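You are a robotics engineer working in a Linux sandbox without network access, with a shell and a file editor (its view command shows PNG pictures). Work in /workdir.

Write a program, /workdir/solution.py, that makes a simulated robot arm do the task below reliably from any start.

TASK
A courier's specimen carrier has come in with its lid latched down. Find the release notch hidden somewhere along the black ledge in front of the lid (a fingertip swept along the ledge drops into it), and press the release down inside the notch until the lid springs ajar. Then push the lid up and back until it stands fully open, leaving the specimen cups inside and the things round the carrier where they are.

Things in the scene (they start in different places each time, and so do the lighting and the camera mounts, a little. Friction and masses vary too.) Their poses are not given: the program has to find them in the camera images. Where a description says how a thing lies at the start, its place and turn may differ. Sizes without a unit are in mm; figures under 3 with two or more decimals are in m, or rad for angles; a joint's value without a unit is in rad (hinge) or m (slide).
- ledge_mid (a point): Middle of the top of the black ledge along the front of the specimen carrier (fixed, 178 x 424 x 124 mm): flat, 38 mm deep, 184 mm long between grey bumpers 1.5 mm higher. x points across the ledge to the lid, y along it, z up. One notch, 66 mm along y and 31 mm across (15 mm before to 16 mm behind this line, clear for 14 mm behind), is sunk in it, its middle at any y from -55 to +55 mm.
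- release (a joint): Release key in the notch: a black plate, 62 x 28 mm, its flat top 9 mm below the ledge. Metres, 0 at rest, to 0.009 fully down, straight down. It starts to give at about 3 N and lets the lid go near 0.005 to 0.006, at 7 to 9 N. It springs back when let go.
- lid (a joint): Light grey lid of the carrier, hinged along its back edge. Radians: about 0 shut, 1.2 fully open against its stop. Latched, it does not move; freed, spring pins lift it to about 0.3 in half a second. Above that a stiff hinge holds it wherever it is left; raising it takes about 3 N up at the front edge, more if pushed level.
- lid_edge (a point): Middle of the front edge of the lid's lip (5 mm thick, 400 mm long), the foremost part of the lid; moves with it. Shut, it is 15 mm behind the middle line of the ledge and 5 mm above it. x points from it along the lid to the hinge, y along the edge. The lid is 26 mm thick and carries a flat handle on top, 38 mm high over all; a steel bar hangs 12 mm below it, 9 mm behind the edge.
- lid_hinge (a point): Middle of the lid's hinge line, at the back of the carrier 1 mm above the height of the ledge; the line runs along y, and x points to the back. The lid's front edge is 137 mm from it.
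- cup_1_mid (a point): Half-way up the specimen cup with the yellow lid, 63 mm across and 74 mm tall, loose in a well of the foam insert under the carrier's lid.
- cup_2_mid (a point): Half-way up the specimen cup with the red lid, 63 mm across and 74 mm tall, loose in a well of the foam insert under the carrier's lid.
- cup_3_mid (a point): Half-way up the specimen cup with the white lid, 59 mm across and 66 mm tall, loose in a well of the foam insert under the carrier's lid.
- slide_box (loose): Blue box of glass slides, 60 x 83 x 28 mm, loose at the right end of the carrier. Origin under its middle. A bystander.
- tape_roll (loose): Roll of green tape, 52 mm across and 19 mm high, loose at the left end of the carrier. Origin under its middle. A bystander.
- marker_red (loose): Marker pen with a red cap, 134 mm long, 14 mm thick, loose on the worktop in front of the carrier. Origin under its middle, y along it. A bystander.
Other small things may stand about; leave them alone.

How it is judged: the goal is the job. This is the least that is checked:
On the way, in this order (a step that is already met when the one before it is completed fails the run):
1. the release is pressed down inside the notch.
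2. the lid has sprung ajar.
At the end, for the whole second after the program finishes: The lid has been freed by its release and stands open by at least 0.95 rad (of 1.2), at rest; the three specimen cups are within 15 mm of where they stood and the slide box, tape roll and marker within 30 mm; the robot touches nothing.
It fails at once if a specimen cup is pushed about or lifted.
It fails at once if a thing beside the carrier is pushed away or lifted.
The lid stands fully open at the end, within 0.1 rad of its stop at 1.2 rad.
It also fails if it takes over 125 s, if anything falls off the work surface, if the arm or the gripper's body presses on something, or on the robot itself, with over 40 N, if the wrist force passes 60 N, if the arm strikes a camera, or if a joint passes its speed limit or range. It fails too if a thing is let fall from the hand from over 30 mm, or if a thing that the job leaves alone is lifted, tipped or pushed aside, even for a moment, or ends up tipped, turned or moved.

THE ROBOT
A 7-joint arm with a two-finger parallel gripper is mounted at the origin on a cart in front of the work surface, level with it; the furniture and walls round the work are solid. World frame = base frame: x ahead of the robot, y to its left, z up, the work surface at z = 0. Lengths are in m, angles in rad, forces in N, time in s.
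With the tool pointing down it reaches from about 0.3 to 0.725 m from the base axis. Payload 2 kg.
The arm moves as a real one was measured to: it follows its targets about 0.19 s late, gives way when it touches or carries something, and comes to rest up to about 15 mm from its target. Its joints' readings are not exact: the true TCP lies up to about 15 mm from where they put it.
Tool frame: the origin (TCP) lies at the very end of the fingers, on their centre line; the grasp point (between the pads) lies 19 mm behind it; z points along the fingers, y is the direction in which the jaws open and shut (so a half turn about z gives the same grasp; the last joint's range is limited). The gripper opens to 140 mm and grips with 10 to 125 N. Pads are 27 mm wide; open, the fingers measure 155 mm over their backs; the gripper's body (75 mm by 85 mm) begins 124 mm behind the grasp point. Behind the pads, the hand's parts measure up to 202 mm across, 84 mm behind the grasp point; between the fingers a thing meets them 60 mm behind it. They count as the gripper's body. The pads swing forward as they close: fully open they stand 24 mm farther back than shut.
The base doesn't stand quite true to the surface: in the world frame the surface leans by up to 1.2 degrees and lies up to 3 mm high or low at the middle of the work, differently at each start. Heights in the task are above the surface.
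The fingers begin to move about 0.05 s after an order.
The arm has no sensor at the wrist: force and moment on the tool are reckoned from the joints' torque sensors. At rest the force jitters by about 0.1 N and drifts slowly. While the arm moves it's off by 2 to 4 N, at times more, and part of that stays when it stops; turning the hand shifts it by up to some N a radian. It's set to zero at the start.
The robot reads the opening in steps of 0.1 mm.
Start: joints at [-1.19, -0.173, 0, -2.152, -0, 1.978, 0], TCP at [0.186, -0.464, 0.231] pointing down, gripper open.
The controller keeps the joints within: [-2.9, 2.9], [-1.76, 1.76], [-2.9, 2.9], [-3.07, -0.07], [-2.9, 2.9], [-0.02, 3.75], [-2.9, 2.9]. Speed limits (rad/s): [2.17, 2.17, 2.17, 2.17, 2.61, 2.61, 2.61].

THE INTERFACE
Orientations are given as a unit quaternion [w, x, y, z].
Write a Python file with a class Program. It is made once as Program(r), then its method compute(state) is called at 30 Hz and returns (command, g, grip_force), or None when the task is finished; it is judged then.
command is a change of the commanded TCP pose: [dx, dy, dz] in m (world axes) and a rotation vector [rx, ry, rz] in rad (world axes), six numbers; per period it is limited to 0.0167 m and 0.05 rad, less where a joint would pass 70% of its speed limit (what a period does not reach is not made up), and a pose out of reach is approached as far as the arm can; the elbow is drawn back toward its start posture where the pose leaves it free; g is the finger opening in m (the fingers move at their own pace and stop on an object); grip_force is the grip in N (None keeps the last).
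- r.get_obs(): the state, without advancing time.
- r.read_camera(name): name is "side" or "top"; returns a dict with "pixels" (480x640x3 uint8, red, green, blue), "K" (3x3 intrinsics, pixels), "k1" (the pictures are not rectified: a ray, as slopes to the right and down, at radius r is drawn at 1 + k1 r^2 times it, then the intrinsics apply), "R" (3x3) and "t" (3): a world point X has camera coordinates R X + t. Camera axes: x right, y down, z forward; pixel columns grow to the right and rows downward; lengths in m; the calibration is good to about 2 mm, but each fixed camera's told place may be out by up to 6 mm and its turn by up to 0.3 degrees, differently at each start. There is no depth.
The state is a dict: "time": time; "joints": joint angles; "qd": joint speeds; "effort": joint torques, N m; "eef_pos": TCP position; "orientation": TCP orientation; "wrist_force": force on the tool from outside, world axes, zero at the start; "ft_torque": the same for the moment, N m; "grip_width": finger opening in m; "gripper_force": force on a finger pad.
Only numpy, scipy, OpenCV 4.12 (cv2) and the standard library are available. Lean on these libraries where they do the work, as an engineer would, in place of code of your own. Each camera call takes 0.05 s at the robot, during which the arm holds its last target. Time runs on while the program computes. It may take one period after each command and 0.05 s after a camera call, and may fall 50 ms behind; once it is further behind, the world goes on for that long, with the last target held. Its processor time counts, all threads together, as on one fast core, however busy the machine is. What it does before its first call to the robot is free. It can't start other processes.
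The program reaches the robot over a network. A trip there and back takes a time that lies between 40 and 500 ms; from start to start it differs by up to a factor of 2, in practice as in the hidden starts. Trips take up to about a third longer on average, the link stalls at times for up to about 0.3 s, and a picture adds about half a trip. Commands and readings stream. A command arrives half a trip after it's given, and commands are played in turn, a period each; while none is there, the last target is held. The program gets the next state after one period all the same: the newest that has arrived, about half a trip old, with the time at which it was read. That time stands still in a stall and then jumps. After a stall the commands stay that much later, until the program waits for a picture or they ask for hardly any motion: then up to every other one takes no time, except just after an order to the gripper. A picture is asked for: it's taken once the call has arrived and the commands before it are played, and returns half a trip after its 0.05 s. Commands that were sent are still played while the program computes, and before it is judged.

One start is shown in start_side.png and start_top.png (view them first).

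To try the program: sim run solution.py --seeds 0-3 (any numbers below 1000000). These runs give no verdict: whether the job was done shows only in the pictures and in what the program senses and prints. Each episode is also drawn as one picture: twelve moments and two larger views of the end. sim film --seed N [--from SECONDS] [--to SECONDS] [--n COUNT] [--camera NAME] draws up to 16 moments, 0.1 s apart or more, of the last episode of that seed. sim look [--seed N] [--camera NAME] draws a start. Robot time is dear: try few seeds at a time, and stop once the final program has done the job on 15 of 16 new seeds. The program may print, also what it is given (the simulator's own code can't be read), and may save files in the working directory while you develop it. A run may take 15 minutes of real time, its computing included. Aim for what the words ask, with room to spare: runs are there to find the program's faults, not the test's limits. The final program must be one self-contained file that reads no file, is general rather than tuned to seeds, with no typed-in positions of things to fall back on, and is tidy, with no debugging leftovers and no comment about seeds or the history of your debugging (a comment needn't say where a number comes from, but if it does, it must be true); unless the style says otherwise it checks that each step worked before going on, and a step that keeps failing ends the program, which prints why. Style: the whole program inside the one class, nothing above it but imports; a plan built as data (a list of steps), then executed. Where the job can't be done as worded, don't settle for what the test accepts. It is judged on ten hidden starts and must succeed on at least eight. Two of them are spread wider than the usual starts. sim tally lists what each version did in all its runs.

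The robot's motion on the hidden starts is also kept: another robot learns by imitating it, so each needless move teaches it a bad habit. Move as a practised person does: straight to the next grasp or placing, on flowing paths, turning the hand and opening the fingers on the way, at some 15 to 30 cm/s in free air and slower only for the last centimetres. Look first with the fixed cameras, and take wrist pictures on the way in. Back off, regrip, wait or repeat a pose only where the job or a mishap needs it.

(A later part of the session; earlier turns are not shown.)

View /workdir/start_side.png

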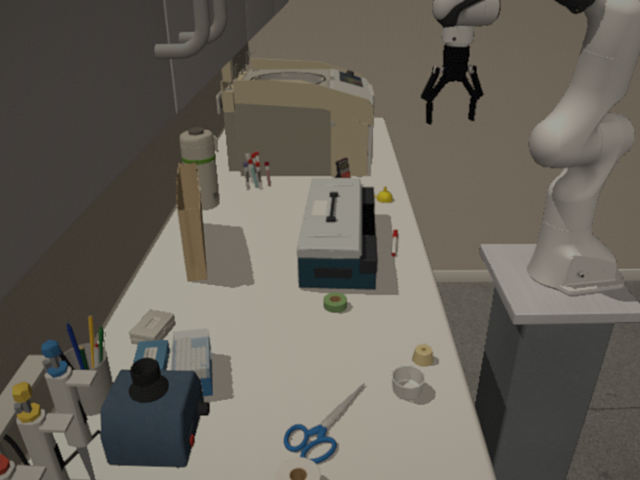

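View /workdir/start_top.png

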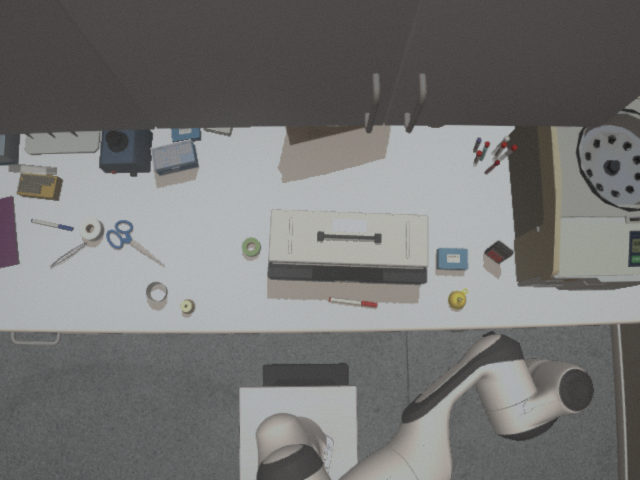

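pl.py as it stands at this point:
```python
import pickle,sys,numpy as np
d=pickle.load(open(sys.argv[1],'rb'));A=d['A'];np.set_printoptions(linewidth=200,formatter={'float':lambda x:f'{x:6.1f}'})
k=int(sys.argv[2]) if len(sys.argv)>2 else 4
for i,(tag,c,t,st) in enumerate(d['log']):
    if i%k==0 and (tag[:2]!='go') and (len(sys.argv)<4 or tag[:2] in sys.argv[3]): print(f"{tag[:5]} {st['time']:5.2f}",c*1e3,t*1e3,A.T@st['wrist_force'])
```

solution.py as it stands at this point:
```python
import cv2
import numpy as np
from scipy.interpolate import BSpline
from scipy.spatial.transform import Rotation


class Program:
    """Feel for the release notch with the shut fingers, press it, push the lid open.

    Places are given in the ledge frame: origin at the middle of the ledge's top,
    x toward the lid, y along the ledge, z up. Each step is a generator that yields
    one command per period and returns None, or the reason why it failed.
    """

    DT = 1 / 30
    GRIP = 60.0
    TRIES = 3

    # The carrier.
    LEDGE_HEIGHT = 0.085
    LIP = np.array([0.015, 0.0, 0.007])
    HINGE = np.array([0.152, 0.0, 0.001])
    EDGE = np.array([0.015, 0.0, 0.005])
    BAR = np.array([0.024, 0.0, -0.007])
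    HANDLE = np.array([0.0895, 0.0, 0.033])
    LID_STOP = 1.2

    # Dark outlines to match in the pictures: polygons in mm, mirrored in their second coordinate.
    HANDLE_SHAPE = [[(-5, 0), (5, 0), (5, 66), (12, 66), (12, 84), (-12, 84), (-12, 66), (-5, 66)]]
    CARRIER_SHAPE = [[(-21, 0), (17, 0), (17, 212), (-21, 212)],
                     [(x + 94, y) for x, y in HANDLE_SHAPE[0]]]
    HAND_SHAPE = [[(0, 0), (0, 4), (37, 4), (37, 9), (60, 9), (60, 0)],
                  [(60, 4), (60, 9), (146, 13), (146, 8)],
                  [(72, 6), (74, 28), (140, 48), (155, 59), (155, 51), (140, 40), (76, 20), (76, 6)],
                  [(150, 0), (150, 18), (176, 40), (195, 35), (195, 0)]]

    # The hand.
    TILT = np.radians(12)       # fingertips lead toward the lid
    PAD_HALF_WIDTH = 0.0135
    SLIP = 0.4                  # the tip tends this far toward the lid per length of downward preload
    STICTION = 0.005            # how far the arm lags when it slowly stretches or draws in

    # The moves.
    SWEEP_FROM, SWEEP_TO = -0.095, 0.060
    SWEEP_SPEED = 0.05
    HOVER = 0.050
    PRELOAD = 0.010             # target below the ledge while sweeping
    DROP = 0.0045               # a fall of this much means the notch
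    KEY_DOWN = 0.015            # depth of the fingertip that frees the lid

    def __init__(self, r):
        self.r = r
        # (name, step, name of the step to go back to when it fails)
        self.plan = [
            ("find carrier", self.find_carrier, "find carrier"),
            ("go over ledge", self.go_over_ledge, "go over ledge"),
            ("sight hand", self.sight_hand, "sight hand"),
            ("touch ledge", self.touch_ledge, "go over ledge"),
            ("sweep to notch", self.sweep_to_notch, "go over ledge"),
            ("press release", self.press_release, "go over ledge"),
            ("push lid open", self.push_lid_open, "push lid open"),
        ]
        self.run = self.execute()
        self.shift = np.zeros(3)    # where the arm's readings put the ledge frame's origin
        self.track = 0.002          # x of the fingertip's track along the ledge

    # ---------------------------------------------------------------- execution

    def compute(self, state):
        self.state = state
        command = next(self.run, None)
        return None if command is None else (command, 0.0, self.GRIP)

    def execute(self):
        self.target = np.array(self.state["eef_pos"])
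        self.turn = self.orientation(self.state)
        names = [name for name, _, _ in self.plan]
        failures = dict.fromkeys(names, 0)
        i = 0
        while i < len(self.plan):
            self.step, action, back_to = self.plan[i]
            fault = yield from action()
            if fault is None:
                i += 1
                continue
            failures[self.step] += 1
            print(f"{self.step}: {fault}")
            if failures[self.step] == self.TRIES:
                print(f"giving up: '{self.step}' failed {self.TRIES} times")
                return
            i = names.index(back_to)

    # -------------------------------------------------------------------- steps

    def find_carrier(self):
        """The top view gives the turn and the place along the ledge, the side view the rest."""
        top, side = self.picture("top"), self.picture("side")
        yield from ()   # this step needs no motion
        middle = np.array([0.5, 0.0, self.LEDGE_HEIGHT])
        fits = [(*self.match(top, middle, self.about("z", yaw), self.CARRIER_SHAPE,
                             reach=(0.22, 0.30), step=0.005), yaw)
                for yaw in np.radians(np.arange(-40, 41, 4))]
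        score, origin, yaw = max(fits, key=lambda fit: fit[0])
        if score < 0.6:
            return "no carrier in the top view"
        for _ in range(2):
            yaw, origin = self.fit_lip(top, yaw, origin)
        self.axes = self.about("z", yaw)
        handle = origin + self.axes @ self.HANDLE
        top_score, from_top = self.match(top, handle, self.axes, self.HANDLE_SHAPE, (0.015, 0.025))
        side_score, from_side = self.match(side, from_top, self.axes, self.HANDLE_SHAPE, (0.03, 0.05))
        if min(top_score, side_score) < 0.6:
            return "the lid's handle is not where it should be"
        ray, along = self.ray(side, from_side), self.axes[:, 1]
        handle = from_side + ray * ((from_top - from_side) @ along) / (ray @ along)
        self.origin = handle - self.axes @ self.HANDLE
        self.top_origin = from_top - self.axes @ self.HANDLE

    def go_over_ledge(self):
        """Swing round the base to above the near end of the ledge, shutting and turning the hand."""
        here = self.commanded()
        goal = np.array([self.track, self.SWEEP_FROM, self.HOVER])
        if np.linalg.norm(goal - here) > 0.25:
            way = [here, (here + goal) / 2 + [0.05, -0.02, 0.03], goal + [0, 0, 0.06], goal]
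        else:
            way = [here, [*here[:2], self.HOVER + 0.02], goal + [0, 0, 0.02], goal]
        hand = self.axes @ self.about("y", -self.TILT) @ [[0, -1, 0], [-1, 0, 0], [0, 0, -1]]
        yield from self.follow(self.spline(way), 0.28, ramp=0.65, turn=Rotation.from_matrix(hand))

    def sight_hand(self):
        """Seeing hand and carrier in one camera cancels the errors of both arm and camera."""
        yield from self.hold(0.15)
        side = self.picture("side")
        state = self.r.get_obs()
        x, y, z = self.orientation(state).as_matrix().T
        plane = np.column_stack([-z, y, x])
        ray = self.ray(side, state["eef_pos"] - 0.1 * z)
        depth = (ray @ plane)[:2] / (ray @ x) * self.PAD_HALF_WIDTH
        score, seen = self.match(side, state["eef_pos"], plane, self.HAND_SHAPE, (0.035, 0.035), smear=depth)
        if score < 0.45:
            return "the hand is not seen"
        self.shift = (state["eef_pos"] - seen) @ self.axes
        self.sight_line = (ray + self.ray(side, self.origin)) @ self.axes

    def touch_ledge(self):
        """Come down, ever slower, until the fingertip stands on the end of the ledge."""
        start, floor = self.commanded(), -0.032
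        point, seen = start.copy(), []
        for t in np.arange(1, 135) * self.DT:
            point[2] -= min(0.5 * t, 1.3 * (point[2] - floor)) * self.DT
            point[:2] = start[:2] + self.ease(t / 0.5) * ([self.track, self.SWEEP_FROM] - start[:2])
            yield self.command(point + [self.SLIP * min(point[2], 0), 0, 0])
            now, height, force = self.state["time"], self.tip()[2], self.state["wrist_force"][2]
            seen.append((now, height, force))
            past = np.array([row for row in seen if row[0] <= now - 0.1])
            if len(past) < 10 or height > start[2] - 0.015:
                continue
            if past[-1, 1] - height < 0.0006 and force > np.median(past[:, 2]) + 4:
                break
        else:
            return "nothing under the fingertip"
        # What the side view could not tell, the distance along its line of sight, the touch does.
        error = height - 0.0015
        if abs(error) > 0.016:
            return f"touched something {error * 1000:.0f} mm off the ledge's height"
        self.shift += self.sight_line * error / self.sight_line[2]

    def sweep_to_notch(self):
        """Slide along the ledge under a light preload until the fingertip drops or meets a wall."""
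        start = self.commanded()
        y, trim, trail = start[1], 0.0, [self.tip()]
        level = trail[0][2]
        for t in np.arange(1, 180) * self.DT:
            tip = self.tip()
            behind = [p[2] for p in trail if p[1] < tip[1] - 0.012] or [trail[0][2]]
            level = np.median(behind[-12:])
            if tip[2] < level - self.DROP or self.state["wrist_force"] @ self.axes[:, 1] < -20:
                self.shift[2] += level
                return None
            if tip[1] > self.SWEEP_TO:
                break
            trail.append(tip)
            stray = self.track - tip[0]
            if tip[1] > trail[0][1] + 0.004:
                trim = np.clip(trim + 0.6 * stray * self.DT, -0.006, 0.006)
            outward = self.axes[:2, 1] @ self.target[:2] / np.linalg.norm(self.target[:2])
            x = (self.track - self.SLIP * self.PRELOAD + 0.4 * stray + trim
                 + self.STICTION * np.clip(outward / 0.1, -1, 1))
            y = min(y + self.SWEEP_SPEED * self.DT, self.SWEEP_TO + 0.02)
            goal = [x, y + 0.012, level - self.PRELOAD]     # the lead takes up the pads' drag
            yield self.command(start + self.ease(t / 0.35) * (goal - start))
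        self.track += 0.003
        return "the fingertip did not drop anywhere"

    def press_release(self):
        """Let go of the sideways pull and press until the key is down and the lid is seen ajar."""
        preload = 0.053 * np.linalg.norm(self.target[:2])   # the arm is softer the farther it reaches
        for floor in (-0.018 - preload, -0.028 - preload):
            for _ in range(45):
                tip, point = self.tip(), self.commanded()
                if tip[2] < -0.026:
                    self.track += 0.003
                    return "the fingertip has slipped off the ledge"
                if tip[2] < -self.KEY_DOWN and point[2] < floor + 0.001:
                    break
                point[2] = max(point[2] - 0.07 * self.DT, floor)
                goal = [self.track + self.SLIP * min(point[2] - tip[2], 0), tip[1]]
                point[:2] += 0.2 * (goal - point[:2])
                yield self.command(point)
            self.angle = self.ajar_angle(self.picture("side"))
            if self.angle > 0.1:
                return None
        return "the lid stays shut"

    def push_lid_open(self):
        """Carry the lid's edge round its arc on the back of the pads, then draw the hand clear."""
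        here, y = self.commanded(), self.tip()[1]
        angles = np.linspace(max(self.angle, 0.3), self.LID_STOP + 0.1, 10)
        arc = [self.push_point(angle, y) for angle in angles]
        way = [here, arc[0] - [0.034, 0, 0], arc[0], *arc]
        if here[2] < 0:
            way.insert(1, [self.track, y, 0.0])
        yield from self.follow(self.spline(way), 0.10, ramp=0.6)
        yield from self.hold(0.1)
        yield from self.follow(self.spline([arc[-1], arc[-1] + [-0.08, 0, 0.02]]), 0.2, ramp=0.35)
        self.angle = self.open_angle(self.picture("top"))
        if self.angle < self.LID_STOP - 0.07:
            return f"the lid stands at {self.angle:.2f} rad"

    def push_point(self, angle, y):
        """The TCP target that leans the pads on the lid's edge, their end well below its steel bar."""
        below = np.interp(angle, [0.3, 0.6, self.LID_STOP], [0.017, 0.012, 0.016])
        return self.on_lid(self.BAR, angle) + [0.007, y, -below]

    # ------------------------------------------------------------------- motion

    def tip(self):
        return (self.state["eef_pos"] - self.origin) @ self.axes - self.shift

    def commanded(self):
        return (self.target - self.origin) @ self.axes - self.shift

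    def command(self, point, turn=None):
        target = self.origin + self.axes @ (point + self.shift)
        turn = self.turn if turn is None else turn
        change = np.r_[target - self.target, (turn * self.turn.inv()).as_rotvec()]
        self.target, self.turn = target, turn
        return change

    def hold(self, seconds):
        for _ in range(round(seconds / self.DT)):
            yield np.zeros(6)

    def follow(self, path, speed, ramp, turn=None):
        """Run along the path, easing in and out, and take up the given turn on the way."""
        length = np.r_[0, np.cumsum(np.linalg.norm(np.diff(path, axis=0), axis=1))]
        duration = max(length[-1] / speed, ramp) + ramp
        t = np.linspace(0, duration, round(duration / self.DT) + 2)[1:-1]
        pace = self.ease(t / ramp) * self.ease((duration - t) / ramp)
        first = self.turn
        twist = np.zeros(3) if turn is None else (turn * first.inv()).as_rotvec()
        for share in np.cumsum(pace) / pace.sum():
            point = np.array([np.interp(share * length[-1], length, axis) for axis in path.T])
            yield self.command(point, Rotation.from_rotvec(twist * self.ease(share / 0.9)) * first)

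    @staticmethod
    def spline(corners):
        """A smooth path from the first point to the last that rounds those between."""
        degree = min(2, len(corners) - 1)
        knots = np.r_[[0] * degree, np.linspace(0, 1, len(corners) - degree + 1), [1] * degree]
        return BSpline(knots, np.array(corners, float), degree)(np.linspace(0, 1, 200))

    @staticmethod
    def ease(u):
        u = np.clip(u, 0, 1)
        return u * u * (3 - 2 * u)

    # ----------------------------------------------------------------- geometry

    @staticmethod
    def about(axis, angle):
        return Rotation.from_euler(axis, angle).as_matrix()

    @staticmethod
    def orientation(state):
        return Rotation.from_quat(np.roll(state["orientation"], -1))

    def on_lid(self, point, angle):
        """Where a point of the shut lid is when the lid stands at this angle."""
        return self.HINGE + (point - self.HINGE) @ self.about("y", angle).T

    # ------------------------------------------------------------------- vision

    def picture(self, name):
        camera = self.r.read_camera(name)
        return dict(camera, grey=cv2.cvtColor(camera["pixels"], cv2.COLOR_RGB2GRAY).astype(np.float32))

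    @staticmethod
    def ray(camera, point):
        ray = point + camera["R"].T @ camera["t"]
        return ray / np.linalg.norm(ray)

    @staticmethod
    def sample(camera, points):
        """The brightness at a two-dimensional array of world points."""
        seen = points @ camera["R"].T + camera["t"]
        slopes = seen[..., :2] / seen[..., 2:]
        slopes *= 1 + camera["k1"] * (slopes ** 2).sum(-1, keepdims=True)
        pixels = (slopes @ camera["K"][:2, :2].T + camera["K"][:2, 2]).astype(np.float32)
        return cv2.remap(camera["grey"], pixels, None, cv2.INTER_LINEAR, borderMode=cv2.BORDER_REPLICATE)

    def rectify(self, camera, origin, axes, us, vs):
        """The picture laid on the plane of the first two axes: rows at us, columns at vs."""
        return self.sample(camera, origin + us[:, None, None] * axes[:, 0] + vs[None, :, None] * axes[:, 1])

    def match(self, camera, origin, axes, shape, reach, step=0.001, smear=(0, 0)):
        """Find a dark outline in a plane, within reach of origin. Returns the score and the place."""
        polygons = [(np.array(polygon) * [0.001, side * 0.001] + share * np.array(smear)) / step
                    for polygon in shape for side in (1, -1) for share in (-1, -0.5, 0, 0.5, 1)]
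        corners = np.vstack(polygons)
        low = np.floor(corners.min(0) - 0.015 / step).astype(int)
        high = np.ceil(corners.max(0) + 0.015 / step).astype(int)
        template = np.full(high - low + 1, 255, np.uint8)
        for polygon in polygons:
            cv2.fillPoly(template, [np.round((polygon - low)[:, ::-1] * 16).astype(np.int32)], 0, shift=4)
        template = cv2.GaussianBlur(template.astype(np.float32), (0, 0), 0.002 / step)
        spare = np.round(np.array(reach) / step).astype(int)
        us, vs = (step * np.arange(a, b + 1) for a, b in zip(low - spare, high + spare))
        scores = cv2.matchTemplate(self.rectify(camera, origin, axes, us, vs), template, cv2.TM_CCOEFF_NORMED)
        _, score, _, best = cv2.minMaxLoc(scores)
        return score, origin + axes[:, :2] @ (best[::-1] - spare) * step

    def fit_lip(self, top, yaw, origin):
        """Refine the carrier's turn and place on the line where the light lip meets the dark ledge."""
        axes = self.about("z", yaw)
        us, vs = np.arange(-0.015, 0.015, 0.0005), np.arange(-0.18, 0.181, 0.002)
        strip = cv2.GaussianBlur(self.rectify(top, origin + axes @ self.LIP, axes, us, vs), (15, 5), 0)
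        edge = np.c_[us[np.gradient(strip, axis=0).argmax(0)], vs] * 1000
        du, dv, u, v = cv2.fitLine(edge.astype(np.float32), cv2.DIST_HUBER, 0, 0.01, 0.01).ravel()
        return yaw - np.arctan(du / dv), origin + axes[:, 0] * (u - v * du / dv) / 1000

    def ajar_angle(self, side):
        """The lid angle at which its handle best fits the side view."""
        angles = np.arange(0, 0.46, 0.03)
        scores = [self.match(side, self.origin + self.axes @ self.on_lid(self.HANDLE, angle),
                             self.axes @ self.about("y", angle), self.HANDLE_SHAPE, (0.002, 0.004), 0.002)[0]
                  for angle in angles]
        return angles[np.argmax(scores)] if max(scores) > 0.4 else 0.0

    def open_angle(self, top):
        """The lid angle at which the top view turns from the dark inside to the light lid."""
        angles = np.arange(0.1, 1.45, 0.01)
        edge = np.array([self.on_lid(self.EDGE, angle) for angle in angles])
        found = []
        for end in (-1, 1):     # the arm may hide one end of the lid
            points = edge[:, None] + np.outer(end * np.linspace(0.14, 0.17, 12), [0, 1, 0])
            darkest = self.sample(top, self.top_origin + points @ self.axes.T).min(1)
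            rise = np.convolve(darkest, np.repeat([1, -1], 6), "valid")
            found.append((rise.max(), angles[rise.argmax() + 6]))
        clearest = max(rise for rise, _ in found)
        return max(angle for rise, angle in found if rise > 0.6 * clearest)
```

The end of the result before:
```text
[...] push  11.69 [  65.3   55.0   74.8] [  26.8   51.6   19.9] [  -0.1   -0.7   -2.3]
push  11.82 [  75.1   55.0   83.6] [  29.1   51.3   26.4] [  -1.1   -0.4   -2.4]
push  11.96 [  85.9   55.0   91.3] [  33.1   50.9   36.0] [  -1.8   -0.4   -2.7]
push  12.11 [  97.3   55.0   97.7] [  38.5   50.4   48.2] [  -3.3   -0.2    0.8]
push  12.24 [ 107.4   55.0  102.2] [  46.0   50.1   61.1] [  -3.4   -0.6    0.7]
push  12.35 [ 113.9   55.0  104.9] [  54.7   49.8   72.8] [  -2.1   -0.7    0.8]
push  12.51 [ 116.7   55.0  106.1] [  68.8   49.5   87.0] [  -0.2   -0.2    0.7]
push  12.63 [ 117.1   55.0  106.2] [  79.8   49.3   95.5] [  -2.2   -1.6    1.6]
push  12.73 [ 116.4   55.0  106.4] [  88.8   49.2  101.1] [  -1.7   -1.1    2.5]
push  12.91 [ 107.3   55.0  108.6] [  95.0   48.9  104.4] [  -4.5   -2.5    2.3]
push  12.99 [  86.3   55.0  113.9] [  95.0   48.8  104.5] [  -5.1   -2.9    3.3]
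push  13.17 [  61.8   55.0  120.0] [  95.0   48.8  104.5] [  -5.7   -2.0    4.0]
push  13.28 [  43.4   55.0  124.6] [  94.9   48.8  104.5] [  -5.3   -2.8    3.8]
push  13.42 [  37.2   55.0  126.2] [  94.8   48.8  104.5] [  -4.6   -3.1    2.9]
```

```bash
cd /workdir; sed -i 's/max(self.angle, 0.3), self.LID_STOP + 0.1, 10/max(self.angle - 0.06, 0.3), self.LID_STOP + 0.13, 10/; s/\[0.017, 0.012, 0.016\]/[0.017, 0.013, 0.018]/' solution.py
cat solution.py tail.py > dev.py; cp dev.py fault.py; cat >> fault.py <<'E'
_Q=Program
class Program(_Q):
    n=0;m=0
    def sight_hand(s):
        r=yield from super().sight_hand()
        if s.n==0: s.shift[0]-=0.013
        s.n+=1;return r
    def push_lid_open(s):
        s.m+=1;return (yield from super().push_lid_open())
    def push_point(s,a,y):
        return super().push_point(min(a,0.3+(a-.3)*.7) if s.m==1 else a,y)
E
sim run fault.py --seeds 4;python pl.py $(ls -t data/r_*|head -1) 8
```

```text
seed 4: ran (24.22 s, 0.05 s of it while the program computed)
  peaks (forces smoothed over 0.04 s; joint_speed as a share of its limit): {'wrist_N': 23.98, 'joint_speed': 0.28}
  printed:
     0.00 go over ledge   tip [-264.4 -527.7  150.3] shift [0. 0. 0.] angle None
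     3.42 sight hand      tip [  -5.8 -122.5   98.2] shift [0. 0. 0.] angle None
       hand score 0.77
     3.57 touch ledge     tip [  12.8 -102.9   70.8] shift [-14.   -0.1  10. ] angle None
     5.34 sweep to notch  tip [   0.7 -100.2    1.5] shift [-13.4   5.8  12.9] angle None
    sweep to notch: the fingertip did not drop anywhere
     9.20 go over ledge   tip [ 4.5 61.5  0.1] shift [-13.4   5.8  12.9] angle None
    10.64 sight hand      tip [ 15.8 -32.1  70.7] shift [-13.4   5.8  12.9] angle None
       hand score 0.76
    10.82 touch ledge     tip [ -1.8 -66.1  68.3] shift [-0.8 -0.1  9. ] angle None
    12.70 sweep to notch  tip [   3.3 -102.     1.5] shift [ 0.2  8.2 13. ] angle None
    14.59 press release   tip [  2.2 -31.   -6.1] shift [ 0.2  8.2 13.1] angle None
    15.33 push lid open   tip [  3.   -9.9 -15.2] shift [ 0.2  8.2 13.1] angle 0.36
    push lid open: the lid stands at 1.06 rad
    22.23 push lid open   tip [92.2 -9.3 99.1] shift [ 0.2  8.2 13.1] angle 1.1999999999999995
    data/r_450_62.pkl yaw -0.0 [0.451 0.063 0.082] q4min -2.79
seed 4 drawn, picture: /workdir/pics/film_17_4.png
1 run
sight  3.49 [   2.0  -95.0   50.0] [  -3.1 -111.6   90.6] [   0.3    3.3   -1.1]
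touch  4.27 [   9.7  -95.0   26.3] [  14.5  -93.2   41.1] [   1.0    1.1   -0.1]
touch  4.53 [   2.0  -95.0    8.9] [  14.6  -93.2   41.3] [   1.3    0.8   -0.3]
touch  4.80 [   0.7  -95.0   -3.3] [  11.1  -94.0   31.1] [   1.2    0.6    0.2]
touch  5.06 [  -2.8  -95.0  -11.9] [   2.2  -94.4   12.1] [   0.4    2.3   -0.6]
touch  5.31 [  -5.2  -95.0  -17.9] [   1.4  -94.3    4.3] [  -2.6    1.6    9.2]
sweep  5.57 [  -3.6  -79.2  -10.3] [   0.8 -100.1    1.3] [  -6.5    3.4   17.4]
sweep  5.87 [  -0.9  -62.2   -8.5] [   0.8  -99.8    1.3] [  -6.0    1.7   16.9]
sweep  6.13 [   0.3  -48.9   -8.5] [   1.4  -97.0    1.7] [  -0.4   -4.0    3.0]
sweep  6.38 [   1.5  -35.5   -8.6] [   2.2  -74.1    0.1] [  -1.3   -5.0    5.1]
sweep  6.67 [   2.9  -22.2   -9.4] [   2.2  -59.9    0.1] [   1.2   -2.7    3.3]
sweep  6.92 [   2.8   -8.9   -9.9] [   2.3  -48.7    0.0] [   0.7   -3.6    4.5]
sweep  7.20 [   2.7    4.5   -9.9] [   2.5  -38.1    0.0] [   1.1   -4.8    4.9]
sweep  7.45 [   2.5   17.8  -10.0] [   2.7  -27.0    0.1] [  -0.9   -4.8    4.1]
sweep  7.73 [   2.3   31.1  -10.0] [   2.8  -12.8    0.0] [   0.3   -3.9    4.5]
sweep  8.00 [   2.2   44.5   -9.9] [   2.9    0.2    0.0] [   0.5   -2.6    4.7]
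sweep  8.27 [   1.9   57.8  -10.0] [   3.2   14.0    0.1] [   0.6   -3.1    5.5]
sweep  8.52 [   1.3   71.1  -10.0] [   3.9   27.7    0.1] [   1.7   -3.8    4.3]
sweep  8.78 [   0.8   84.5   -9.9] [   4.3   40.0    0.1] [   0.6   -4.5    4.8]
sweep  9.07 [   0.4   92.0   -9.9] [   4.5   55.2    0.1] [   1.3   -5.0    4.6]
touch 11.42 [  -5.4  -90.1   48.3] [  -9.3  -86.7   55.7] [  -0.5    3.4    0.9]
touch 11.71 [   3.7  -94.4   24.9] [  -9.2  -86.7   55.7] [   0.2    3.2    0.7]
touch 11.97 [   5.0  -95.0    7.9] [  -5.6  -87.0   51.9] [   0.4    3.6   -0.0]
touch 12.23 [   3.4  -95.0   -4.0] [   1.4  -90.8   30.3] [   0.4    3.0   -0.6]
touch 12.48 [   0.1  -95.0  -12.4] [   4.0  -93.3   11.2] [   1.0    2.4   -1.1]
sweep 12.73 [  -2.6 -101.9  -19.8] [   3.4 -102.0    1.5] [  -4.7    3.6   12.3]
sweep 13.03 [   0.9  -74.9   -8.6] [   3.3 -101.9    1.3] [  -7.5    3.7   18.4]
sweep 13.28 [   2.7  -61.3   -8.5] [   3.2 -101.6    1.4] [  -5.0    0.7   15.6]
sweep 13.56 [   3.8  -48.0   -8.5] [   4.0  -93.9    1.5] [   1.3   -2.0    2.9]
sweep 13.83 [   5.1  -34.7   -8.5] [   4.7  -74.3    0.2] [   1.9   -1.8    3.7]
sweep 14.07 [   6.1  -21.3   -9.4] [   5.1  -63.8    0.2] [   1.3   -2.9    4.3]
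sweep 14.34 [   5.8   -8.0   -9.8] [   5.7  -50.1   -0.0] [   0.2   -2.1    3.0]
press 14.63 [   5.2   -9.2  -14.6] [   1.5  -27.8   -7.4] [   1.3    3.1    0.1]
press 14.89 [  -1.3  -17.2  -33.3] [   1.7  -15.5   -8.7] [   0.7    1.2   -0.9]
press 15.16 [  -6.9  -10.5  -42.6] [   2.6   -9.1   -9.8] [  -1.3    4.5    3.8]
push  15.93 [  -6.8  -10.1  -41.8] [   2.9   -9.4  -18.5] [  -6.5    2.2   20.7]
push  16.18 [  -3.7  -10.1  -30.3] [   2.9   -9.4  -18.5] [  -6.7    2.2   20.8]
push  16.44 [   1.9   -9.9   -6.2] [   2.9   -9.4  -18.5] [  -6.5    1.9   19.6]
push  16.72 [  11.4   -9.9   13.9] [   3.2   -9.4  -18.0] [  -4.2    2.4   10.8]
push  17.00 [  35.2   -9.9   17.5] [   3.4   -9.7   -8.7] [  -2.6    2.5    1.4]
push  17.27 [  43.5   -9.9   42.4] [  13.8  -10.3    8.9] [  -1.0    2.4   -1.5]
push  17.53 [  57.2   -9.9   64.8] [  23.8  -10.5   16.5] [  -3.2    4.2   -2.4]
push  17.80 [  74.9   -9.9   82.1] [  27.9  -10.9   27.6] [  -6.1    2.1   -0.6]
push  18.07 [  84.7   -9.9   89.0] [  37.4  -11.5   48.7] [  -8.1    2.4   -0.4]
push  18.33 [  85.2   -9.9   89.5] [  56.9  -11.7   75.4] [  -2.3    0.8   -0.4]
push  18.60 [  60.6   -9.9   95.6] [  72.8  -11.8   89.2] [  -4.9    0.3    1.8]
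push  18.82 [  15.1   -9.9  107.0] [  76.4  -11.5   90.3] [  -4.9    2.2    2.1]
push  19.60 [   5.4   -9.9  109.4] [  17.8  -10.9  110.5] [   0.5    3.0   -1.1]
push  19.85 [  12.6  -10.0  106.0] [  14.0  -11.6  109.5] [   0.1    2.2   -0.1]
push  20.13 [  33.2  -10.2   96.9] [  13.8  -11.6  109.2] [   0.1    3.4    0.1]
push  20.41 [  58.1  -10.4   88.9] [  13.2  -11.9  106.1] [   1.4    3.2    0.3]
push  20.68 [  84.1  -10.5   88.6] [  27.5  -11.4   97.7] [  -0.9    2.4    0.3]
push  20.90 [ 106.5  -10.5  100.0] [  47.9  -10.2   90.8] [  -1.0    3.1   -0.7]
push  21.20 [ 119.4  -10.5  105.0] [  77.9   -8.8   91.2] [  -3.1    1.5    3.5]
push  21.45 [ 120.7  -10.5  105.4] [  93.6   -8.7   98.2] [  -8.3    2.9    3.8]
push  21.75 [ 101.6  -10.5  110.2] [  93.5   -9.0   98.5] [ -10.7    2.7    4.2]
push  22.02 [  54.8  -10.5  121.9] [  93.3   -9.1   98.6] [  -9.8    2.9    3.9]
push  22.23 [  40.7  -10.5  125.4] [  92.2   -9.3   99.1] [   1.2    3.4   -0.7]
```

```bash
cd /workdir; python - <<'E'
s=open('solution.py').read()
i=s.index("    HAND_SHAPE");j=s.index("\n\n    # The hand.")
s=s[:i]+"""    HAND_SHAPE = [[(1, 0), (1, 4), (39, 4), (39, 9), (62, 9), (62, 0)],
                  [(62, 4), (62, 9), (148, 13), (148, 8)],
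                  [(74, 6), (76, 28), (142, 48), (157, 59), (157, 51), (142, 40), (78, 20), (78, 6)],
                  [(152, 0), (152, 18), (178, 40), (197, 35), (197, 0)]]"""+s[j:]
s=s.replace("HOVER = 0.050","HOVER = 0.058").replace("    LID_STOP = 1.2\n","    LID_STOP = 1.2\n    BUMPER_HEIGHT = 0.0015\n    KEY_BOTTOM = -0.018\n").replace("height - 0.0015","height - self.BUMPER_HEIGHT")
s=s.replace("(-0.018 - preload, -0.028 - preload)","(self.KEY_BOTTOM - preload, self.KEY_BOTTOM - preload - 0.010)").replace("if tip[2] < -0.026:","if tip[2] < self.KEY_BOTTOM - 0.008:")
s=s.replace("""        if self.angle < self.LID_STOP - 0.07:
            return f"the lid stands at {self.angle:.2f} rad"
""","""        if self.angle < self.LID_STOP - 0.07:
            return f"the lid stands at only {self.angle:.2f} rad"
""").replace("""            i = names.index(back_to)
""","""            i = names.index(back_to)
        print(f"done: the lid stands at {self.angle:.2f} rad")
""").replace("self.step, action, back_to = self.plan[i]","self.step, action, back_to = self.plan[i]")
open('solution.py','w').write(s)
E
cat solution.py; cat solution.py tail.py > dev.py; mkdir -p old; mv data/r_* old; sim run dev.py --seeds 100-105 | grep -v "go over\|sight hand\|drawn"
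```

```text
import cv2
import numpy as np
from scipy.interpolate import BSpline
from scipy.spatial.transform import Rotation


class Program:
    """Feel for the release notch with the shut fingers, press it, push the lid open.

    Places are given in the ledge frame: origin at the middle of the ledge's top,
    x toward the lid, y along the ledge, z up. Each step is a generator that yields
    one command per period and returns None, or the reason why it failed.
    """

    DT = 1 / 30
    GRIP = 60.0
    TRIES = 3

    # The carrier.
    LEDGE_HEIGHT = 0.085
    LIP = np.array([0.015, 0.0, 0.007])
    HINGE = np.array([0.152, 0.0, 0.001])
    EDGE = np.array([0.015, 0.0, 0.005])
    BAR = np.array([0.024, 0.0, -0.007])
    HANDLE = np.array([0.0895, 0.0, 0.033])
    LID_STOP = 1.2
    BUMPER_HEIGHT = 0.0015
    KEY_BOTTOM = -0.018

    # Dark outlines to match in the pictures: polygons in mm, mirrored in their second coordinate.
    HANDLE_SHAPE = [[(-5, 0), (5, 0), (5, 66), (12, 66), (12, 84), (-12, 84), (-12, 66), (-5, 66)]]
    CARRIER_SHAPE = [[(-21, 0), (17, 0), (17, 212), (-21, 212)],
                     [(x + 94, y) for x, y in HANDLE_SHAPE[0]]]
    HAND_SHAPE = [[(1, 0), (1, 4), (39, 4), (39, 9), (62, 9), (62, 0)],
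                  [(62, 4), (62, 9), (148, 13), (148, 8)],
                  [(74, 6), (76, 28), (142, 48), (157, 59), (157, 51), (142, 40), (78, 20), (78, 6)],
                  [(152, 0), (152, 18), (178, 40), (197, 35), (197, 0)]]

    # The hand.
    TILT = np.radians(12)       # fingertips lead toward the lid
    PAD_HALF_WIDTH = 0.0135
    SLIP = 0.4                  # the tip tends this far toward the lid per length of downward preload
    STICTION = 0.005            # how far the arm lags when it slowly stretches or draws in

    # The moves.
    SWEEP_FROM, SWEEP_TO = -0.095, 0.060
    SWEEP_SPEED = 0.05
    HOVER = 0.058
    PRELOAD = 0.010             # target below the ledge while sweeping
    DROP = 0.0045               # a fall of this much means the notch
    KEY_DOWN = 0.015            # depth of the fingertip that frees the lid

    def __init__(self, r):
        self.r = r
        # (name, step, name of the step to go back to when it fails)
        self.plan = [
            ("find carrier", self.find_carrier, "find carrier"),
            ("go over ledge", self.go_over_ledge, "go over ledge"),
            ("sight hand", self.sight_hand, "sight hand"),
            ("touch ledge", self.touch_ledge, "go over ledge"),
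            ("sweep to notch", self.sweep_to_notch, "go over ledge"),
            ("press release", self.press_release, "go over ledge"),
            ("push lid open", self.push_lid_open, "push lid open"),
        ]
        self.run = self.execute()
        self.shift = np.zeros(3)    # where the arm's readings put the ledge frame's origin
        self.track = 0.002          # x of the fingertip's track along the ledge

    # ---------------------------------------------------------------- execution

    def compute(self, state):
        self.state = state
        command = next(self.run, None)
        return None if command is None else (command, 0.0, self.GRIP)

    def execute(self):
        self.target = np.array(self.state["eef_pos"])
        self.turn = self.orientation(self.state)
        names = [name for name, _, _ in self.plan]
        failures = dict.fromkeys(names, 0)
        i = 0
        while i < len(self.plan):
            self.step, action, back_to = self.plan[i]
            fault = yield from action()
            if fault is None:
                i += 1
                continue
            failures[self.step] += 1
            print(f"{self.step}: {fault}")
            if failures[self.step] == self.TRIES:
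                print(f"giving up: '{self.step}' failed {self.TRIES} times")
                return
            i = names.index(back_to)
        print(f"done: the lid stands at {self.angle:.2f} rad")

    # -------------------------------------------------------------------- steps

    def find_carrier(self):
        """The top view gives the turn and the place along the ledge, the side view the rest."""
        top, side = self.picture("top"), self.picture("side")
        yield from ()   # this step needs no motion
        middle = np.array([0.5, 0.0, self.LEDGE_HEIGHT])
        fits = [(*self.match(top, middle, self.about("z", yaw), self.CARRIER_SHAPE,
                             reach=(0.22, 0.30), step=0.005), yaw)
                for yaw in np.radians(np.arange(-40, 41, 4))]
        score, origin, yaw = max(fits, key=lambda fit: fit[0])
        if score < 0.6:
            return "no carrier in the top view"
        for _ in range(2):
            yaw, origin = self.fit_lip(top, yaw, origin)
        self.axes = self.about("z", yaw)
        handle = origin + self.axes @ self.HANDLE
        top_score, from_top = self.match(top, handle, self.axes, self.HANDLE_SHAPE, (0.015, 0.025))
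        side_score, from_side = self.match(side, from_top, self.axes, self.HANDLE_SHAPE, (0.03, 0.05))
        if min(top_score, side_score) < 0.6:
            return "the lid's handle is not where it should be"
        ray, along = self.ray(side, from_side), self.axes[:, 1]
        handle = from_side + ray * ((from_top - from_side) @ along) / (ray @ along)
        self.origin = handle - self.axes @ self.HANDLE
        self.top_origin = from_top - self.axes @ self.HANDLE

    def go_over_ledge(self):
        """Swing round the base to above the near end of the ledge, shutting and turning the hand."""
        here = self.commanded()
        goal = np.array([self.track, self.SWEEP_FROM, self.HOVER])
        if np.linalg.norm(goal - here) > 0.25:
            way = [here, (here + goal) / 2 + [0.05, -0.02, 0.03], goal + [0, 0, 0.06], goal]
        else:
            way = [here, [*here[:2], self.HOVER + 0.02], goal + [0, 0, 0.02], goal]
        hand = self.axes @ self.about("y", -self.TILT) @ [[0, -1, 0], [-1, 0, 0], [0, 0, -1]]
        yield from self.follow(self.spline(way), 0.28, ramp=0.65, turn=Rotation.from_matrix(hand))

    def sight_hand(self):
        """Seeing hand and carrier in one camera cancels the errors of both arm and camera."""
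        yield from self.hold(0.15)
        side = self.picture("side")
        state = self.r.get_obs()
        x, y, z = self.orientation(state).as_matrix().T
        plane = np.column_stack([-z, y, x])
        ray = self.ray(side, state["eef_pos"] - 0.1 * z)
        depth = (ray @ plane)[:2] / (ray @ x) * self.PAD_HALF_WIDTH
        score, seen = self.match(side, state["eef_pos"], plane, self.HAND_SHAPE, (0.035, 0.035), smear=depth)
        if score < 0.45:
            return "the hand is not seen"
        self.shift = (state["eef_pos"] - seen) @ self.axes
        self.sight_line = (ray + self.ray(side, self.origin)) @ self.axes

    def touch_ledge(self):
        """Come down, ever slower, until the fingertip stands on the end of the ledge."""
        start, floor = self.commanded(), -0.032
        point, seen = start.copy(), []
        for t in np.arange(1, 135) * self.DT:
            point[2] -= min(0.5 * t, 1.3 * (point[2] - floor)) * self.DT
            point[:2] = start[:2] + self.ease(t / 0.5) * ([self.track, self.SWEEP_FROM] - start[:2])
            yield self.command(point + [self.SLIP * min(point[2], 0), 0, 0])
            now, height, force = self.state["time"], self.tip()[2], self.state["wrist_force"][2]
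            seen.append((now, height, force))
            past = np.array([row for row in seen if row[0] <= now - 0.1])
            if len(past) < 10 or height > start[2] - 0.015:
                continue
            if past[-1, 1] - height < 0.0006 and force > np.median(past[:, 2]) + 4:
                break
        else:
            return "nothing under the fingertip"
        # What the side view could not tell, the distance along its line of sight, the touch does.
        error = height - self.BUMPER_HEIGHT
        if abs(error) > 0.016:
            return f"touched something {error * 1000:.0f} mm off the ledge's height"
        self.shift += self.sight_line * error / self.sight_line[2]

    def sweep_to_notch(self):
        """Slide along the ledge under a light preload until the fingertip drops or meets a wall."""
        start = self.commanded()
        y, trim, trail = start[1], 0.0, [self.tip()]
        level = trail[0][2]
        for t in np.arange(1, 180) * self.DT:
            tip = self.tip()
            behind = [p[2] for p in trail if p[1] < tip[1] - 0.012] or [trail[0][2]]
            level = np.median(behind[-12:])
            if tip[2] < level - self.DROP or self.state["wrist_force"] @ self.axes[:, 1] < -20:
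                self.shift[2] += level
                return None
            if tip[1] > self.SWEEP_TO:
                break
            trail.append(tip)
            stray = self.track - tip[0]
            if tip[1] > trail[0][1] + 0.004:
                trim = np.clip(trim + 0.6 * stray * self.DT, -0.006, 0.006)
            outward = self.axes[:2, 1] @ self.target[:2] / np.linalg.norm(self.target[:2])
            x = (self.track - self.SLIP * self.PRELOAD + 0.4 * stray + trim
                 + self.STICTION * np.clip(outward / 0.1, -1, 1))
            y = min(y + self.SWEEP_SPEED * self.DT, self.SWEEP_TO + 0.02)
            goal = [x, y + 0.012, level - self.PRELOAD]     # the lead takes up the pads' drag
            yield self.command(start + self.ease(t / 0.35) * (goal - start))
        self.track += 0.003
        return "the fingertip did not drop anywhere"

    def press_release(self):
        """Let go of the sideways pull and press until the key is down and the lid is seen ajar."""
        preload = 0.053 * np.linalg.norm(self.target[:2])   # the arm is softer the farther it reaches
        for floor in (self.KEY_BOTTOM - preload, self.KEY_BOTTOM - preload - 0.010):
            for _ in range(45):
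                tip, point = self.tip(), self.commanded()
                if tip[2] < self.KEY_BOTTOM - 0.008:
                    self.track += 0.003
                    return "the fingertip has slipped off the ledge"
                if tip[2] < -self.KEY_DOWN and point[2] < floor + 0.001:
                    break
                point[2] = max(point[2] - 0.07 * self.DT, floor)
                goal = [self.track + self.SLIP * min(point[2] - tip[2], 0), tip[1]]
                point[:2] += 0.2 * (goal - point[:2])
                yield self.command(point)
            self.angle = self.ajar_angle(self.picture("side"))
            if self.angle > 0.1:
                return None
        return "the lid stays shut"

    def push_lid_open(self):
        """Carry the lid's edge round its arc on the back of the pads, then draw the hand clear."""
        here, y = self.commanded(), self.tip()[1]
        angles = np.linspace(max(self.angle - 0.06, 0.3), self.LID_STOP + 0.13, 10)
        arc = [self.push_point(angle, y) for angle in angles]
        way = [here, arc[0] - [0.034, 0, 0], arc[0], *arc]
        if here[2] < 0:
            way.insert(1, [self.track, y, 0.0])
        yield from self.follow(self.spline(way), 0.10, ramp=0.6)
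        yield from self.hold(0.1)
        yield from self.follow(self.spline([arc[-1], arc[-1] + [-0.08, 0, 0.02]]), 0.2, ramp=0.35)
        self.angle = self.open_angle(self.picture("top"))
        if self.angle < self.LID_STOP - 0.07:
            return f"the lid stands at only {self.angle:.2f} rad"

    def push_point(self, angle, y):
        """The TCP target that leans the pads on the lid's edge, their end well below its steel bar."""
        below = np.interp(angle, [0.3, 0.6, self.LID_STOP], [0.017, 0.013, 0.018])
        return self.on_lid(self.BAR, angle) + [0.007, y, -below]

    # ------------------------------------------------------------------- motion

    def tip(self):
        return (self.state["eef_pos"] - self.origin) @ self.axes - self.shift

    def commanded(self):
        return (self.target - self.origin) @ self.axes - self.shift

    def command(self, point, turn=None):
        target = self.origin + self.axes @ (point + self.shift)
        turn = self.turn if turn is None else turn
        change = np.r_[target - self.target, (turn * self.turn.inv()).as_rotvec()]
        self.target, self.turn = target, turn
        return change

    def hold(self, seconds):
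        for _ in range(round(seconds / self.DT)):
            yield np.zeros(6)

    def follow(self, path, speed, ramp, turn=None):
        """Run along the path, easing in and out, and take up the given turn on the way."""
        length = np.r_[0, np.cumsum(np.linalg.norm(np.diff(path, axis=0), axis=1))]
        duration = max(length[-1] / speed, ramp) + ramp
        t = np.linspace(0, duration, round(duration / self.DT) + 2)[1:-1]
        pace = self.ease(t / ramp) * self.ease((duration - t) / ramp)
        first = self.turn
        twist = np.zeros(3) if turn is None else (turn * first.inv()).as_rotvec()
        for share in np.cumsum(pace) / pace.sum():
            point = np.array([np.interp(share * length[-1], length, axis) for axis in path.T])
            yield self.command(point, Rotation.from_rotvec(twist * self.ease(share / 0.9)) * first)

    @staticmethod
    def spline(corners):
        """A smooth path from the first point to the last that rounds those between."""
        degree = min(2, len(corners) - 1)
        knots = np.r_[[0] * degree, np.linspace(0, 1, len(corners) - degree + 1), [1] * degree]
        return BSpline(knots, np.array(corners, float), degree)(np.linspace(0, 1, 200))

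    @staticmethod
    def ease(u):
        u = np.clip(u, 0, 1)
        return u * u * (3 - 2 * u)

    # ----------------------------------------------------------------- geometry

    @staticmethod
    def about(axis, angle):
        return Rotation.from_euler(axis, angle).as_matrix()

    @staticmethod
    def orientation(state):
        return Rotation.from_quat(np.roll(state["orientation"], -1))

    def on_lid(self, point, angle):
        """Where a point of the shut lid is when the lid stands at this angle."""
        return self.HINGE + (point - self.HINGE) @ self.about("y", angle).T

    # ------------------------------------------------------------------- vision

    def picture(self, name):
        camera = self.r.read_camera(name)
        return dict(camera, grey=cv2.cvtColor(camera["pixels"], cv2.COLOR_RGB2GRAY).astype(np.float32))

    @staticmethod
    def ray(camera, point):
        ray = point + camera["R"].T @ camera["t"]
        return ray / np.linalg.norm(ray)

    @staticmethod
    def sample(camera, points):
        """The brightness at a two-dimensional array of world points."""
        seen = points @ camera["R"].T + camera["t"]
        slopes = seen[..., :2] / seen[..., 2:]
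        slopes *= 1 + camera["k1"] * (slopes ** 2).sum(-1, keepdims=True)
        pixels = (slopes @ camera["K"][:2, :2].T + camera["K"][:2, 2]).astype(np.float32)
        return cv2.remap(camera["grey"], pixels, None, cv2.INTER_LINEAR, borderMode=cv2.BORDER_REPLICATE)

    def rectify(self, camera, origin, axes, us, vs):
        """The picture laid on the plane of the first two axes: rows at us, columns at vs."""
        return self.sample(camera, origin + us[:, None, None] * axes[:, 0] + vs[None, :, None] * axes[:, 1])

    def match(self, camera, origin, axes, shape, reach, step=0.001, smear=(0, 0)):
        """Find a dark outline in a plane, within reach of origin. Returns the score and the place."""
        polygons = [(np.array(polygon) * [0.001, side * 0.001] + share * np.array(smear)) / step
                    for polygon in shape for side in (1, -1) for share in (-1, -0.5, 0, 0.5, 1)]
        corners = np.vstack(polygons)
        low = np.floor(corners.min(0) - 0.015 / step).astype(int)
        high = np.ceil(corners.max(0) + 0.015 / step).astype(int)
        template = np.full(high - low + 1, 255, np.uint8)
        for polygon in polygons:
            cv2.fillPoly(template, [np.round((polygon - low)[:, ::-1] * 16).astype(np.int32)], 0, shift=4)
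        template = cv2.GaussianBlur(template.astype(np.float32), (0, 0), 0.002 / step)
        spare = np.round(np.array(reach) / step).astype(int)
        us, vs = (step * np.arange(a, b + 1) for a, b in zip(low - spare, high + spare))
        scores = cv2.matchTemplate(self.rectify(camera, origin, axes, us, vs), template, cv2.TM_CCOEFF_NORMED)
        _, score, _, best = cv2.minMaxLoc(scores)
        return score, origin + axes[:, :2] @ (best[::-1] - spare) * step

    def fit_lip(self, top, yaw, origin):
        """Refine the carrier's turn and place on the line where the light lip meets the dark ledge."""
        axes = self.about("z", yaw)
        us, vs = np.arange(-0.015, 0.015, 0.0005), np.arange(-0.18, 0.181, 0.002)
        strip = cv2.GaussianBlur(self.rectify(top, origin + axes @ self.LIP, axes, us, vs), (15, 5), 0)
        edge = np.c_[us[np.gradient(strip, axis=0).argmax(0)], vs] * 1000
        du, dv, u, v = cv2.fitLine(edge.astype(np.float32), cv2.DIST_HUBER, 0, 0.01, 0.01).ravel()
        return yaw - np.arctan(du / dv), origin + axes[:, 0] * (u - v * du / dv) / 1000

    def ajar_angle(self, side):
        """The lid angle at which its handle best fits the side view."""
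        angles = np.arange(0, 0.46, 0.03)
        scores = [self.match(side, self.origin + self.axes @ self.on_lid(self.HANDLE, angle),
                             self.axes @ self.about("y", angle), self.HANDLE_SHAPE, (0.002, 0.004), 0.002)[0]
                  for angle in angles]
        return angles[np.argmax(scores)] if max(scores) > 0.4 else 0.0

    def open_angle(self, top):
        """The lid angle at which the top view turns from the dark inside to the light lid."""
        angles = np.arange(0.1, 1.45, 0.01)
        edge = np.array([self.on_lid(self.EDGE, angle) for angle in angles])
        found = []
        for end in (-1, 1):     # the arm may hide one end of the lid
            points = edge[:, None] + np.outer(end * np.linspace(0.14, 0.17, 12), [0, 1, 0])
            darkest = self.sample(top, self.top_origin + points @ self.axes.T).min(1)
            rise = np.convolve(darkest, np.repeat([1, -1], 6), "valid")
            found.append((rise.max(), angles[rise.argmax() + 6]))
        clearest = max(rise for rise, _ in found)
        return max(angle for rise, angle in found if rise > 0.6 * clearest)
seed 100: ran (15.17 s, 0.08 s of it while the program computed)
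  peaks (forces smoothed over 0.04 s; joint_speed as a share of its limit): {'wrist_N': 24.33, 'joint_speed': 0.43}
  printed:
       hand score 0.69
     3.53 touch ledge     tip [   2.6 -108.6   91.7] shift [-2.5 -0.1  7.7] angle None
     5.39 sweep to notch  tip [   8.5 -118.6    1.5] shift [-10.7  23.1  18.4] angle None
     7.96 press release   tip [ 1.1 -9.4 -5. ] shift [-10.7  23.1  18.7] angle None
     8.93 push lid open   tip [  1.8  14.9 -15. ] shift [-10.7  23.1  18.7] angle 0.32999999999999996
    done: the lid stands at 1.20 rad
    13.19 push lid open   tip [ 96.5   9.5 103.8] shift [-10.7  23.1  18.7] angle 1.1999999999999995
    data/r_520_-12.pkl yaw -22.7 [ 0.521 -0.013  0.073] q4min -2.63
seed 101: ran (15.2 s, 0.07 s of it while the program computed)
  peaks (forces smoothed over 0.04 s; joint_speed as a share of its limit): {'wrist_N': 22.53, 'joint_speed': 0.19}
  printed:
       hand score 0.71
     3.27 touch ledge     tip [  0.3 -92.8  73.8] shift [-0.  -0.1  5.1] angle None
     5.17 sweep to notch  tip [  0.8 -94.9   1.5] shift [0.5 1.2 5.7] angle None
     8.25 press release   tip [ 0.2 31.1 -5.3] shift [0.5 1.2 3.6] angle None
     9.12 push lid open   tip [ -1.3  55.6 -19.3] shift [0.5 1.2 3.6] angle 0.32999999999999996
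    done: the lid stands at 1.18 rad
    13.38 push lid open   tip [ 86.8  52.1 106. ] shift [0.5 1.2 3.6] angle 1.1799999999999995
    data/r_492_-83.pkl yaw 21.2 [ 0.492 -0.084  0.084] q4min -2.68
seed 102: ran (14.42 s, 0.06 s of it while the program computed)
  peaks (forces smoothed over 0.04 s; joint_speed as a share of its limit): {'wrist_N': 26.89, 'joint_speed': 0.36}
  printed:
       hand score 0.74
     3.04 touch ledge     tip [  5.7 -99.5  85.6] shift [-1.  -0.  -0.2] angle None
     5.17 sweep to notch  tip [  0.1 -85.7   1.5] shift [-0.6 -7.7 -3.5] angle None
     7.14 press release   tip [ -1.  -15.1  -5.5] shift [-0.6 -7.7 -2.8] angle None
     8.07 push lid open   tip [  0.2   9.2 -16.1] shift [-0.6 -7.7 -2.8] angle 0.32999999999999996
    done: the lid stands at 1.20 rad
    12.35 push lid open   tip [ 93.6   5.7 102.6] shift [-0.6 -7.7 -2.8] angle 1.1999999999999995
    data/r_415_-106.pkl yaw -11.6 [ 0.416 -0.107  0.09 ] q4min -2.85
seed 103: ran (13.98 s, 0.1 s of it while the program computed)
  peaks (forces smoothed over 0.04 s; joint_speed as a share of its limit): {'wrist_N': 19.46, 'joint_speed': 0.16}
  printed:
       hand score 0.72
     3.30 touch ledge     tip [ -3.9 -91.2  77.9] shift [ 1.3 -0.1  8.4] angle None
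     5.33 sweep to notch  tip [  3.5 -82.8   1.5] shift [ -3.5 -11.7   3.5] angle None
     6.55 press release   tip [ -0.2 -57.5  -5.5] shift [ -3.5 -11.7   4.8] angle None
     7.66 push lid open   tip [ -1.9 -30.9 -15.8] shift [ -3.5 -11.7   4.8] angle 0.36
    done: the lid stands at 1.19 rad
    12.05 push lid open   tip [ 89.1 -33.  103.6] shift [ -3.5 -11.7   4.8] angle 1.1899999999999995
    data/r_510_-160.pkl yaw 20.9 [ 0.51  -0.16   0.084] q4min -2.36
seed 104: ran (15.76 s, 0.06 s of it while the program computed)
  peaks (forces smoothed over 0.04 s; joint_speed as a share of its limit): {'wrist_N': 20.65, 'joint_speed': 0.32}
  printed:
       hand score 0.75
     3.71 touch ledge     tip [ -11.5 -106.1   96.6] shift [ 5.1 -0.   5.1] angle None
     5.81 sweep to notch  tip [  0.9 -97.1   1.5] shift [4.7 3.5 6.7] angle None
     8.48 press release   tip [ 0.2 13.8 -4.9] shift [4.7 3.5 7.8] angle None
     9.36 push lid open   tip [  0.1  38.3 -15.8] shift [4.7 3.5 7.8] angle 0.3
    done: the lid stands at 1.34 rad
    13.67 push lid open   tip [ 94.3  31.  103.9] shift [4.7 3.5 7.8] angle 1.3399999999999994
    data/r_545_-16.pkl yaw -8.2 [ 0.545 -0.016  0.084] q4min -2.45
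seed 105: ran (13.92 s, 0.06 s of it while the program computed)
  peaks (forces smoothed over 0.04 s; joint_speed as a share of its limit): {'wrist_N': 19.78, 'joint_speed': 0.26}
  printed:
       hand score 0.74
     3.52 touch ledge     tip [ -5.9 -99.4  87.4] shift [ 1.7 -0.1  6.5] angle None
     5.62 sweep to notch  tip [  1.1 -82.8   1.5] shift [  0.7 -10.1   2. ] angle None
     6.82 press release   tip [  0.8 -43.1  -5.3] shift [  0.7 -10.1   3.5] angle None
     7.66 push lid open   tip [ -0.3 -18.3 -15.6] shift [  0.7 -10.1   3.5] angle 0.3
    done: the lid stands at 1.20 rad
    11.84 push lid open   tip [ 93.9 -19.  103.7] shift [  0.7 -10.1   3.5] angle 1.1999999999999995
    data/r_521_-3.pkl yaw 3.2 [ 0.522 -0.003  0.091] q4min -2.55
6 run
```

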